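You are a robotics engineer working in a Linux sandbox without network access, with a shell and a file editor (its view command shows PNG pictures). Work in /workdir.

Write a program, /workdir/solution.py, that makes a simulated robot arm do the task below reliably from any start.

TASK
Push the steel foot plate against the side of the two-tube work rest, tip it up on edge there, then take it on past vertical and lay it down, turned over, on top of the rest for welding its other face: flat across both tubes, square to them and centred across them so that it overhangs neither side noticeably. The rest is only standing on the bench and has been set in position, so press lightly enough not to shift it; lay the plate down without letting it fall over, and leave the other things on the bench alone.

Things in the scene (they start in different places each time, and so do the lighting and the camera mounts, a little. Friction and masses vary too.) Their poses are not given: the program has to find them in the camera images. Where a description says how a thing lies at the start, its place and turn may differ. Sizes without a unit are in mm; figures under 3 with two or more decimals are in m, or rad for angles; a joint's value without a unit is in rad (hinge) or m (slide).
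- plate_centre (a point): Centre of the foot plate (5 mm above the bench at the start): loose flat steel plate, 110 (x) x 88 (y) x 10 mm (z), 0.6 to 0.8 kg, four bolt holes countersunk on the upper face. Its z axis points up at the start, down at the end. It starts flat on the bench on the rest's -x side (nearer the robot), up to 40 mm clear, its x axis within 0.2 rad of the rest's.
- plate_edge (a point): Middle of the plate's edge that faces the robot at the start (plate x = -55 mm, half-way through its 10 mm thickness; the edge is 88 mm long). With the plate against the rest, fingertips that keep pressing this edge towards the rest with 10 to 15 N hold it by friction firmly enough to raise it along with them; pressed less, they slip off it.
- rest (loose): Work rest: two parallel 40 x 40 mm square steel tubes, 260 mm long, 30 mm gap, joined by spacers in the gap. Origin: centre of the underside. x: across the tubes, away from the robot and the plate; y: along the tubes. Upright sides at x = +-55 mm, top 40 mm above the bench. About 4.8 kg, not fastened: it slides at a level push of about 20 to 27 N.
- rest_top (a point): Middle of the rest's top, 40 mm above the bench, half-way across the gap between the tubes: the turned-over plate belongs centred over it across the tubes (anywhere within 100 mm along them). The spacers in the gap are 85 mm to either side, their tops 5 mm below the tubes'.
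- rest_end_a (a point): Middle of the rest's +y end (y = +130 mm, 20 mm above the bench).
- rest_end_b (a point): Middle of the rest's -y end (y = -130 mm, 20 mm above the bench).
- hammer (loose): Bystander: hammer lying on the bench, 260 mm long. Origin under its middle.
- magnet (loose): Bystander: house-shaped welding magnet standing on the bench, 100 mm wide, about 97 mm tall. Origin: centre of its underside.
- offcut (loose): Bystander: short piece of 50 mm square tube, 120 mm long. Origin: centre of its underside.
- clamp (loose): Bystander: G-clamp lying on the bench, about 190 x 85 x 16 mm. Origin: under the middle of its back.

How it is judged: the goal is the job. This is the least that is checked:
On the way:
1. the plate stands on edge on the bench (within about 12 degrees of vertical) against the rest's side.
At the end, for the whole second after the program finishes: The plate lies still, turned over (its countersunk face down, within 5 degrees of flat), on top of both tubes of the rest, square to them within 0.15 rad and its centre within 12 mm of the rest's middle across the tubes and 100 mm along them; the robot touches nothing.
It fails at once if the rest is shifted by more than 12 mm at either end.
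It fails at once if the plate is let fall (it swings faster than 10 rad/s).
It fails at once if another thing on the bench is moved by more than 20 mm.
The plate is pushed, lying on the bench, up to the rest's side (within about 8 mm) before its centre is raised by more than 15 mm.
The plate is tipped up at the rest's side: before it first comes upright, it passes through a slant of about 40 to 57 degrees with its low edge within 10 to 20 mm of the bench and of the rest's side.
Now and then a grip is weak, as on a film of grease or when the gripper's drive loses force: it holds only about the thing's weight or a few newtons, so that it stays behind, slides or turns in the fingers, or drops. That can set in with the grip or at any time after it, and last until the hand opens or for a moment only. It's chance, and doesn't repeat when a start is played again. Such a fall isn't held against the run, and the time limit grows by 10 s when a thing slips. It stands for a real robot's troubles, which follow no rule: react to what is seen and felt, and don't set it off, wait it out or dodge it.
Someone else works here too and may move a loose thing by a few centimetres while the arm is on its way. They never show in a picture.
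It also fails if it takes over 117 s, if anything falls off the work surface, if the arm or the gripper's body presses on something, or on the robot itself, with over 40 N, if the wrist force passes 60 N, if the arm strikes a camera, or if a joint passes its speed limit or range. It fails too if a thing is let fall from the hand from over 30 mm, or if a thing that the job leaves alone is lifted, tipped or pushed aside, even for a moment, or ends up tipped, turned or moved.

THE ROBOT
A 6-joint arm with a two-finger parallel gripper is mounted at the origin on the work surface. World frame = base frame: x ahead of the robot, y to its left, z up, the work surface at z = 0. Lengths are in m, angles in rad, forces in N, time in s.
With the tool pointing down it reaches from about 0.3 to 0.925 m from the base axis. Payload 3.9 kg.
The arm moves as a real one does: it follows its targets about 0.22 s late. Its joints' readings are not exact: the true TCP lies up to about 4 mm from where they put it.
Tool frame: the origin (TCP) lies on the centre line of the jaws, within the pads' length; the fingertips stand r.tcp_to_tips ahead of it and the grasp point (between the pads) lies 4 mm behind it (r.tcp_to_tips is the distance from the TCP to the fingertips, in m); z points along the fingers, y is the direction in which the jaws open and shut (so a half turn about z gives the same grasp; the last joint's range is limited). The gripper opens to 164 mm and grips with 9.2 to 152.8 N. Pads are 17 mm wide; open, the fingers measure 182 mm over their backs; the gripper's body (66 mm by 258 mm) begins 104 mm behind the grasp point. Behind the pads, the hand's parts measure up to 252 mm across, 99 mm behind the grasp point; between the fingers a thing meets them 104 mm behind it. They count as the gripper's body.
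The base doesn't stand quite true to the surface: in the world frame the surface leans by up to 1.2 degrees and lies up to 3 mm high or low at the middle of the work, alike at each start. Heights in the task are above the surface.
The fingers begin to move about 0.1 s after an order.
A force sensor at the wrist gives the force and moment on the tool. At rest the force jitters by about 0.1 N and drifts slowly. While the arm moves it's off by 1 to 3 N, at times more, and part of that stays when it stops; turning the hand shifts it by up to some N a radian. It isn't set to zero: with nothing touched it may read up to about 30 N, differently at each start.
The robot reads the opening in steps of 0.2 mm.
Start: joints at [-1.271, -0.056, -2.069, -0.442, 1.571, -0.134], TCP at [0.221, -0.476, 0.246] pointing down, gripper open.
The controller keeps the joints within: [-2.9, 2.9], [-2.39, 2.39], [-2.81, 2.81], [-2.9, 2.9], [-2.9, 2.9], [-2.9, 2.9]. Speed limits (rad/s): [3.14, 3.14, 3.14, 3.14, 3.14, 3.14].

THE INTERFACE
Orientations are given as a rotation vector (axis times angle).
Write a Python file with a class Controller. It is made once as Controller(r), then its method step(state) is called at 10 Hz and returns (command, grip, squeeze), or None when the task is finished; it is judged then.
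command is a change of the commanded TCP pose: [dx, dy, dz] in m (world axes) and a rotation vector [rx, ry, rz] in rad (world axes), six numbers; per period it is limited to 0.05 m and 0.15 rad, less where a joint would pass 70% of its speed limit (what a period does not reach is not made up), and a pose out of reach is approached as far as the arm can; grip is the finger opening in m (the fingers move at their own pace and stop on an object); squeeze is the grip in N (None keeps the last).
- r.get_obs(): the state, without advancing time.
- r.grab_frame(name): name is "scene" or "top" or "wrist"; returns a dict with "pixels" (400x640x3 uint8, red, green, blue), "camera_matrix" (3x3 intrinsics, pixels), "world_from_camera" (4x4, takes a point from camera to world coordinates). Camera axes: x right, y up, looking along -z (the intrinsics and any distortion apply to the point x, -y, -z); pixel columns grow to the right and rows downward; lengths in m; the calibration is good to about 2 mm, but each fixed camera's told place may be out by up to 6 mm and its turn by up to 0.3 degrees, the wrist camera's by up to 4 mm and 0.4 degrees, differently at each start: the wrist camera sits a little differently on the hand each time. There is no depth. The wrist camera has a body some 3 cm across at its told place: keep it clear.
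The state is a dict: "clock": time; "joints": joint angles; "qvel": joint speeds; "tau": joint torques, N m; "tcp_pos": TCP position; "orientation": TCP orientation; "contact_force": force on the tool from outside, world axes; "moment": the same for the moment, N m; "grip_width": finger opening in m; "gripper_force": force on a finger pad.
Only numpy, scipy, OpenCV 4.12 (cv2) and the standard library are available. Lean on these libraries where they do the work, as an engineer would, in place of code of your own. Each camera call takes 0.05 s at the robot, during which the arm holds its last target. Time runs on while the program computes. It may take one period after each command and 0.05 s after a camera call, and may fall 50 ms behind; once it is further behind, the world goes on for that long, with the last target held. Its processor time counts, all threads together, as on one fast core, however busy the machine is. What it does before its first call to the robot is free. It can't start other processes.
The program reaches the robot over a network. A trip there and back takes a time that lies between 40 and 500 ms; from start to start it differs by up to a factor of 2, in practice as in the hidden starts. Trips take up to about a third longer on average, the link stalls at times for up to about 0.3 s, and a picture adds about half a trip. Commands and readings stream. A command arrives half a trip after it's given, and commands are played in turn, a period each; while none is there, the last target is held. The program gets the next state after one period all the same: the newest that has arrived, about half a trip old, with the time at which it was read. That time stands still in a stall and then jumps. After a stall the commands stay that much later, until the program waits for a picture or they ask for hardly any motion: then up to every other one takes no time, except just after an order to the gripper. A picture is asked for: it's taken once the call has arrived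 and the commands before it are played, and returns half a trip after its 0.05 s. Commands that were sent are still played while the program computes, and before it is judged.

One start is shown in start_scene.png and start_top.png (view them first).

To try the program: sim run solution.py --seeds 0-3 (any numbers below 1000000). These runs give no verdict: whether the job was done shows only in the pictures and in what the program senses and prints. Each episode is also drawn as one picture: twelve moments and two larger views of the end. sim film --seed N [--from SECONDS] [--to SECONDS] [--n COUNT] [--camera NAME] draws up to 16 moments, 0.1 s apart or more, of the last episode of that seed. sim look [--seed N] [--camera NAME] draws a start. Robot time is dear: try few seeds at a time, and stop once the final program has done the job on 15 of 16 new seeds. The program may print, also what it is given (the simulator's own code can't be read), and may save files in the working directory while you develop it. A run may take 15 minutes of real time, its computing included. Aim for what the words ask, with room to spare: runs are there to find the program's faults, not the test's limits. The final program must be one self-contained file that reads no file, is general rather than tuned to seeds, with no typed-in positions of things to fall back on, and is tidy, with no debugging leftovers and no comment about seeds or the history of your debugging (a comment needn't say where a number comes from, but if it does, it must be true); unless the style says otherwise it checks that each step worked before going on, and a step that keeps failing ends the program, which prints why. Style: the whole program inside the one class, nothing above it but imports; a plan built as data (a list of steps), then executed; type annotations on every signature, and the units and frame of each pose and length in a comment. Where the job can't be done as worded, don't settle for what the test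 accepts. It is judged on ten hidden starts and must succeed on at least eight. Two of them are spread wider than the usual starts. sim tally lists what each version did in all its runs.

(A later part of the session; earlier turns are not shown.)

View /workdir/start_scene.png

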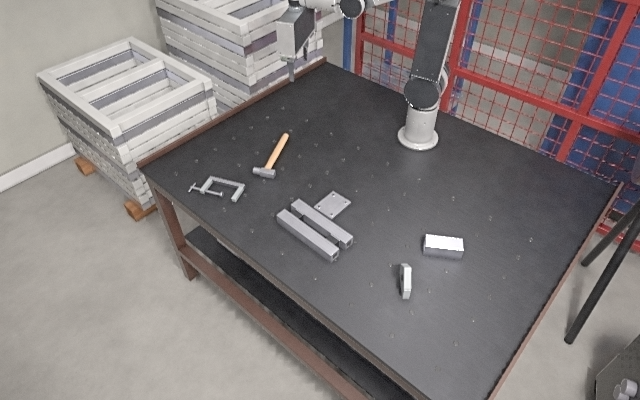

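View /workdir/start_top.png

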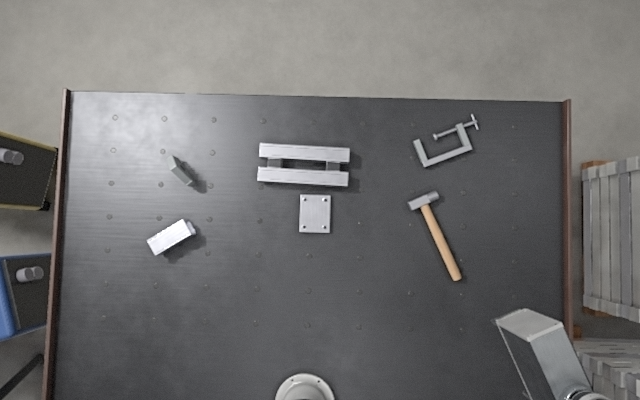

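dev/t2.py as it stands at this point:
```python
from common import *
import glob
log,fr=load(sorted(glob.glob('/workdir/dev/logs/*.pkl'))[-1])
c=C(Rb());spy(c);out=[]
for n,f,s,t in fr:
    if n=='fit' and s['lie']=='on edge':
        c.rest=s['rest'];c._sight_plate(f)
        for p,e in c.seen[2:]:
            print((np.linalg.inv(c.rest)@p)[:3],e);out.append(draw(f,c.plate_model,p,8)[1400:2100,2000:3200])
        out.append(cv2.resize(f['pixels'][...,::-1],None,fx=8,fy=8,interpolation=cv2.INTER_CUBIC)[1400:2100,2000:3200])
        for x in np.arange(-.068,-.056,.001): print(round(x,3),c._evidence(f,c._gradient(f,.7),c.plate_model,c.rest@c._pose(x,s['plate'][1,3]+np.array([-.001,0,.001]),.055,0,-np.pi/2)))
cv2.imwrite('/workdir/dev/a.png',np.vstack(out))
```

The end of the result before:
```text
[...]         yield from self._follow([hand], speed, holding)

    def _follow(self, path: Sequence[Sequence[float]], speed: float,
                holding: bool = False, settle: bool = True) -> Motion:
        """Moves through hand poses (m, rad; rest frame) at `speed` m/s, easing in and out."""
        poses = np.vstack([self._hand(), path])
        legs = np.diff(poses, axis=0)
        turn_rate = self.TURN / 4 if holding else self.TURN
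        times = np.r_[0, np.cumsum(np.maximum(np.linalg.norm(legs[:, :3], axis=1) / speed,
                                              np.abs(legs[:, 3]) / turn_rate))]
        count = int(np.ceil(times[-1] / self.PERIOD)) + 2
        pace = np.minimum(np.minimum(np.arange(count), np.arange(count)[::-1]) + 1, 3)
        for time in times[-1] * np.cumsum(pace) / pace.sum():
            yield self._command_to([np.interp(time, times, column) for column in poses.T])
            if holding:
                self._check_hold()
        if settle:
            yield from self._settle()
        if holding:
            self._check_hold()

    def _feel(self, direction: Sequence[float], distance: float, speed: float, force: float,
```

```bash
cd /workdir; sim film --seed 102 --from 14 --to 25 --n 12 --camera wrist
```

View /workdir/pics/part_12_102.png

```text
picture: /workdir/pics/part_12_102.png
```

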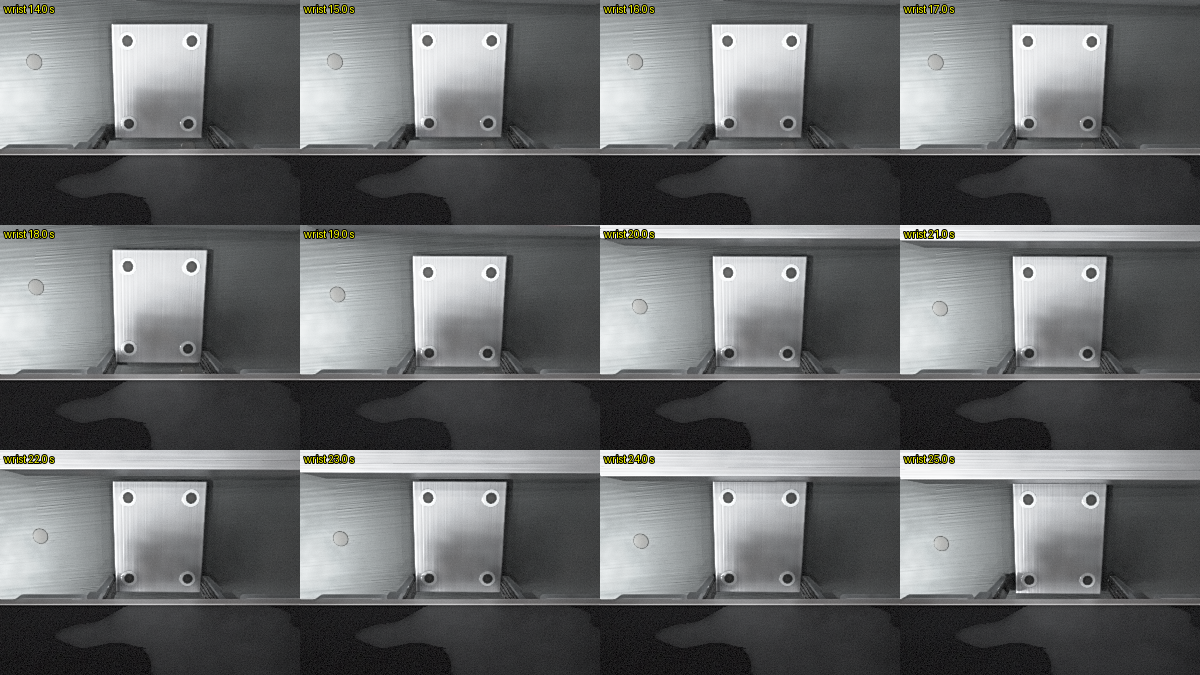

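```bash
cd /workdir; sim run solution.py --seeds 104-109 | grep -v "done: \(find\|push\|tip\|lay\|centre\)"
```

```text
seed 104: ran (63.7 s, 1.43 s of it while the program computed)
  peaks (forces smoothed over 0.04 s; joint_speed as a share of its limit): {'wrist_N': 26.54, 'joint_speed': 0.34}
  printed:
     61.4 s  finished: the plate is +0.5 mm off centre and +0.002 rad off square
seed 105: ran (60.53 s, 1.58 s of it while the program computed)
  peaks (forces smoothed over 0.04 s; joint_speed as a share of its limit): {'wrist_N': 23.32, 'joint_speed': 0.33}
  printed:
     58.2 s  finished: the plate is +0.5 mm off centre and +0.000 rad off square
seed 106: ran (63.01 s, 1.56 s of it while the program computed)
  peaks (forces smoothed over 0.04 s; joint_speed as a share of its limit): {'wrist_N': 26.62, 'joint_speed': 0.34}
  printed:
     60.6 s  finished: the plate is +0.4 mm off centre and +0.000 rad off square
seed 107: ran (62.01 s, 1.39 s of it while the program computed)
  peaks (forces smoothed over 0.04 s; joint_speed as a share of its limit): {'wrist_N': 23.85, 'joint_speed': 0.3}
  printed:
     59.7 s  finished: the plate is +0.5 mm off centre and -0.004 rad off square
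seed 108: ran (60.48 s, 1.1 s of it while the program computed)
  peaks (forces smoothed over 0.04 s; joint_speed as a share of its limit): {'wrist_N': 28.46, 'joint_speed': 0.31}
  printed:
     58.3 s  finished: the plate is +0.5 mm off centre and -0.004 rad off square
seed 109: ran (65.45 s, 1.14 s of it while the program computed)
  peaks (forces smoothed over 0.04 s; joint_speed as a share of its limit): {'wrist_N': 23.5, 'joint_speed': 0.32}
  printed:
     17.7 s  the pads slipped and the plate stayed behind; gripping again
     63.2 s  finished: the plate is +0.5 mm off centre and -0.002 rad off square
seed 104 drawn, picture: /workdir/pics/film_23_104.png
seed 105 drawn, picture: /workdir/pics/film_23_105.png
seed 106 drawn, picture: /workdir/pics/film_23_106.png
seed 107 drawn, picture: /workdir/pics/film_23_107.png
seed 108 drawn, picture: /workdir/pics/film_23_108.png
seed 109 drawn, picture: /workdir/pics/film_23_109.png
6 run
```

```bash
cd /workdir; sim run solution.py --seeds 110-115 | grep -v "done: \(find\|push\|tip\|lay\|centre\)"; sim tally | tail -3; python3 - <<'E'
import cv2,glob,numpy as np
t=[]
for s in range(100,116):
    im=cv2.imread(glob.glob(f'/workdir/pics/film_*_{s}.png')[0])[675:1000,:600]
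    t.append(cv2.putText(cv2.resize(im,None,fx=.8,fy=.8),str(s),(420,20),0,.6,(0,255,255),2))
cv2.imwrite('/workdir/dev/a.png',np.vstack([np.hstack(t[i:i+4]) for i in range(0,16,4)]))
E
```

View /workdir/dev/a.png

```text
seed 110: ran (61.35 s, 1.56 s of it while the program computed)
  peaks (forces smoothed over 0.04 s; joint_speed as a share of its limit): {'wrist_N': 18.23, 'joint_speed': 0.34}
  printed:
     59.1 s  finished: the plate is +0.4 mm off centre and +0.002 rad off square
seed 111: ran (63.62 s, 1.55 s of it while the program computed)
  peaks (forces smoothed over 0.04 s; joint_speed as a share of its limit): {'wrist_N': 24.18, 'joint_speed': 0.35}
  printed:
     16.7 s  the pads slipped and the plate stayed behind; gripping again
     61.5 s  finished: the plate is +0.2 mm off centre and +0.004 rad off square
seed 112: ran (63.43 s, 1.39 s of it while the program computed)
  peaks (forces smoothed over 0.04 s; joint_speed as a share of its limit): {'wrist_N': 23.9, 'joint_speed': 0.32}
  printed:
     61.1 s  finished: the plate is +0.6 mm off centre and +0.000 rad off square
seed 113: ran (63.44 s, 1.46 s of it while the program computed)
  peaks (forces smoothed over 0.04 s; joint_speed as a share of its limit): {'wrist_N': 23.46, 'joint_speed': 0.3}
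  printed:
     61.1 s  finished: the plate is +0.6 mm off centre and +0.002 rad off square
seed 114: ran (61.62 s, 1.11 s of it while the program computed)
  peaks (forces smoothed over 0.04 s; joint_speed as a share of its limit): {'wrist_N': 23.93, 'joint_speed': 0.3}
  printed:
     59.5 s  finished: the plate is +0.6 mm off centre and +0.000 rad off square
seed 115: ran (61.57 s, 1.23 s of it while the program computed)
  peaks (forces smoothed over 0.04 s; joint_speed as a share of its limit): {'wrist_N': 27.38, 'joint_speed': 0.32}
  printed:
     59.4 s  finished: the plate is +0.5 mm off centre and +0.000 rad off square
seed 110 drawn, picture: /workdir/pics/film_29_110.png
seed 111 drawn, picture: /workdir/pics/film_29_111.png
seed 112 drawn, picture: /workdir/pics/film_29_112.png
seed 113 drawn, picture: /workdir/pics/film_29_113.png
seed 114 drawn, picture: /workdir/pics/film_29_114.png
seed 115 drawn, picture: /workdir/pics/film_29_115.png
6 run
version 8, dev/logged.py: 1 runs, on seeds 5; peak wrist force 30 N, highest fall 0 mm, largest shift of a thing to be left alone 0 mm
version 9, dev/logged.py: 1 runs, on seeds 6; peak wrist force 24 N, highest fall 0 mm, largest shift of a thing to be left alone 0 mm
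version 10, solution.py as it stands: 16 runs, on seeds 100-115; peak wrist force 28 N, highest fall 0 mm, largest shift of a thing to be left alone 0 mm
```

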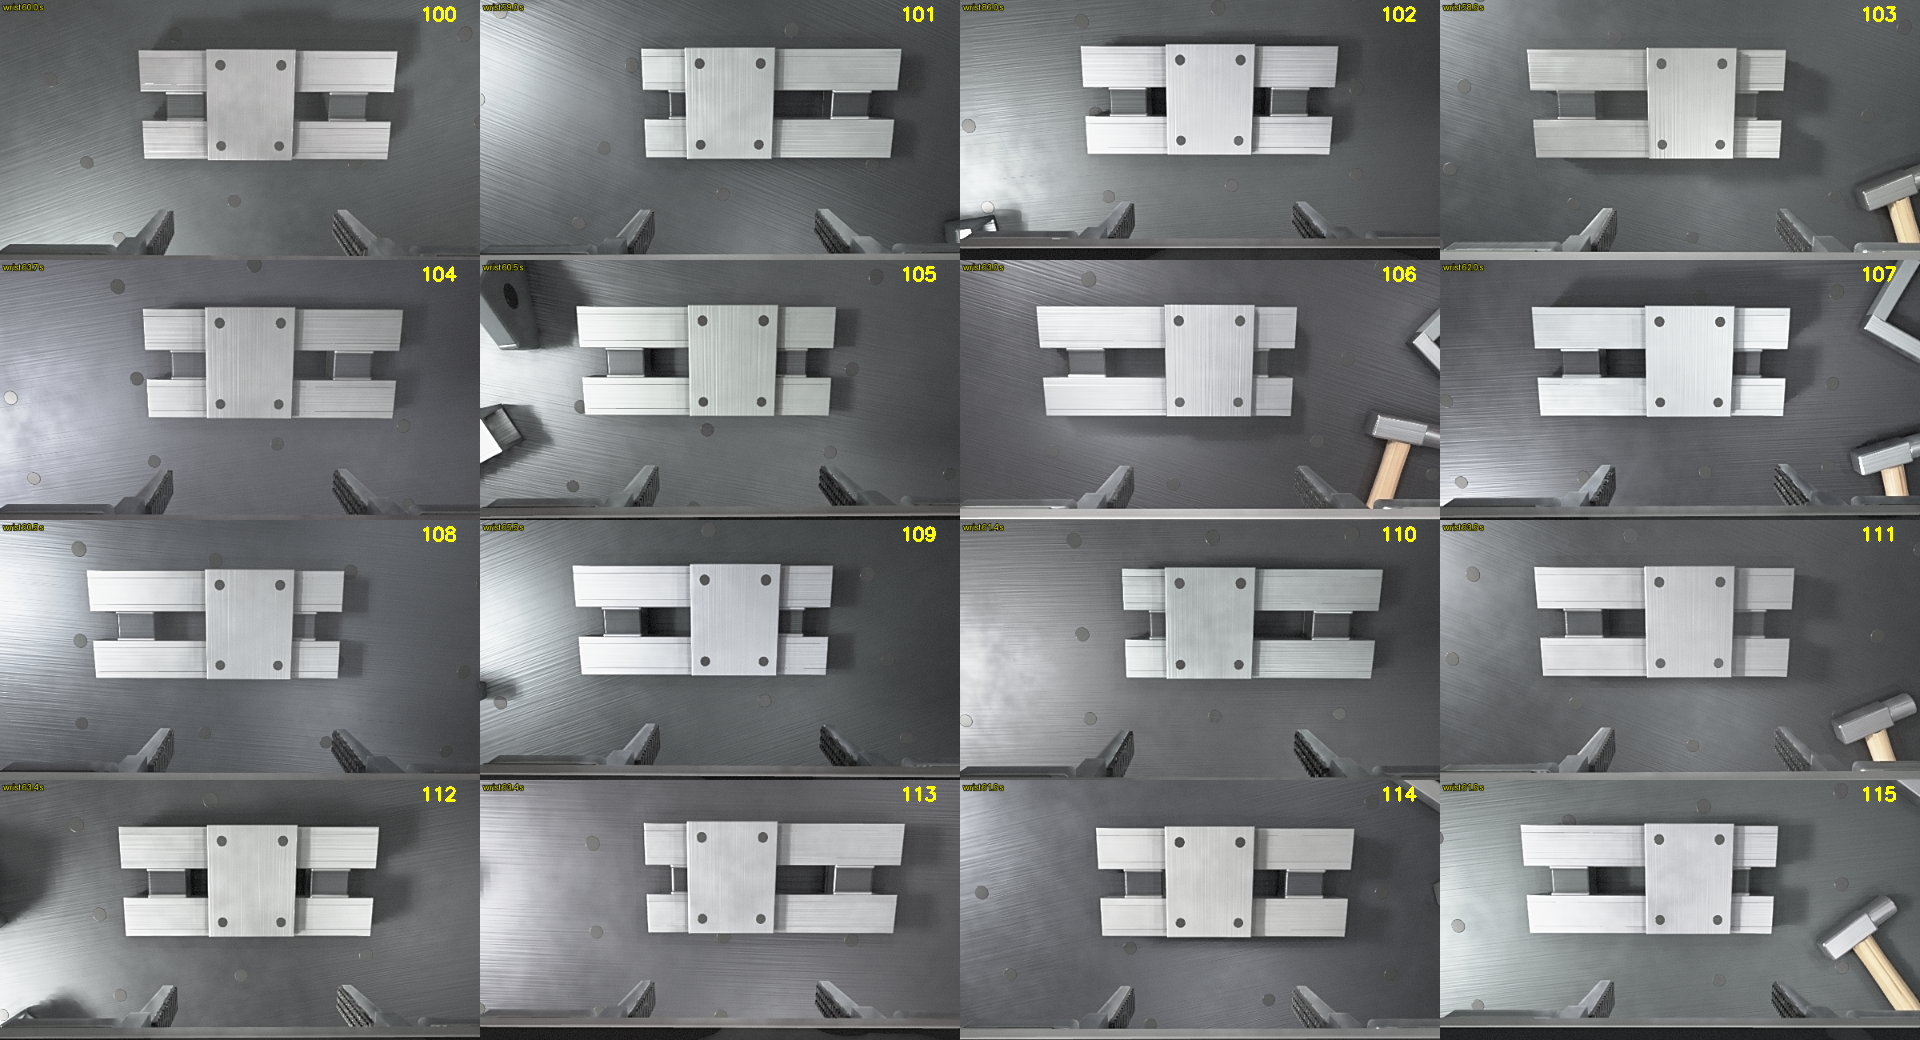

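```bash
cd /workdir; sim film --seed 100 --from 21 --to 28.2 --n 9 --camera wrist; rm -rf __pycache__; python3 - <<'E'
import ast
t=ast.parse(open('/workdir/solution.py').read())
print([type(n).__name__ for n in t.body])
print('unannotated:',[f.name for f in ast.walk(t) if isinstance(f,ast.FunctionDef) and (f.returns is None or any(a.annotation is None and a.arg!='self' for a in f.args.args))])
E
grep -n -i "seed\|open(\|pickle\|debug" solution.py
```

View /workdir/pics/part_13_100.png

```text
picture: /workdir/pics/part_13_100.png
['ImportFrom', 'ImportFrom', 'ImportFrom', 'ImportFrom', 'Import', 'Import', 'ImportFrom', 'ImportFrom', 'ClassDef']
unannotated: []
```

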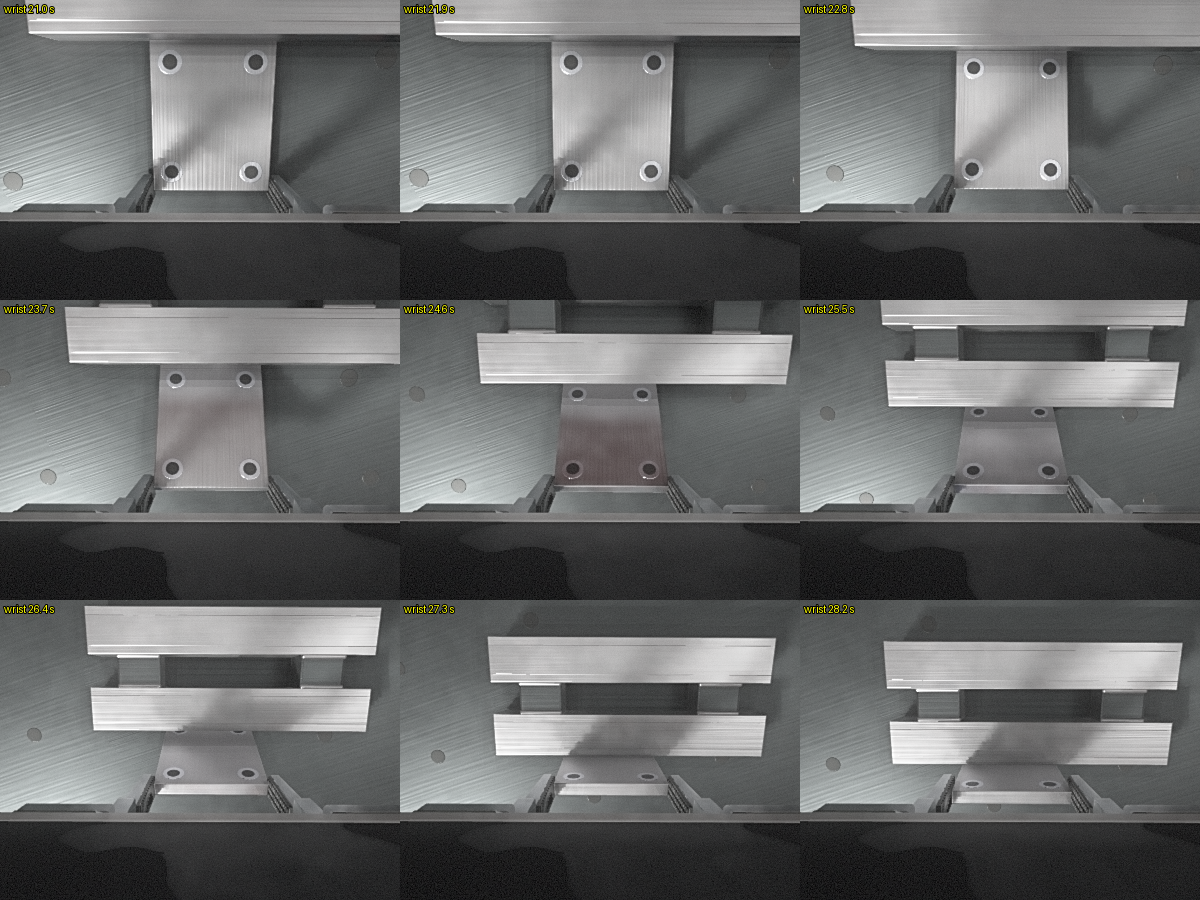

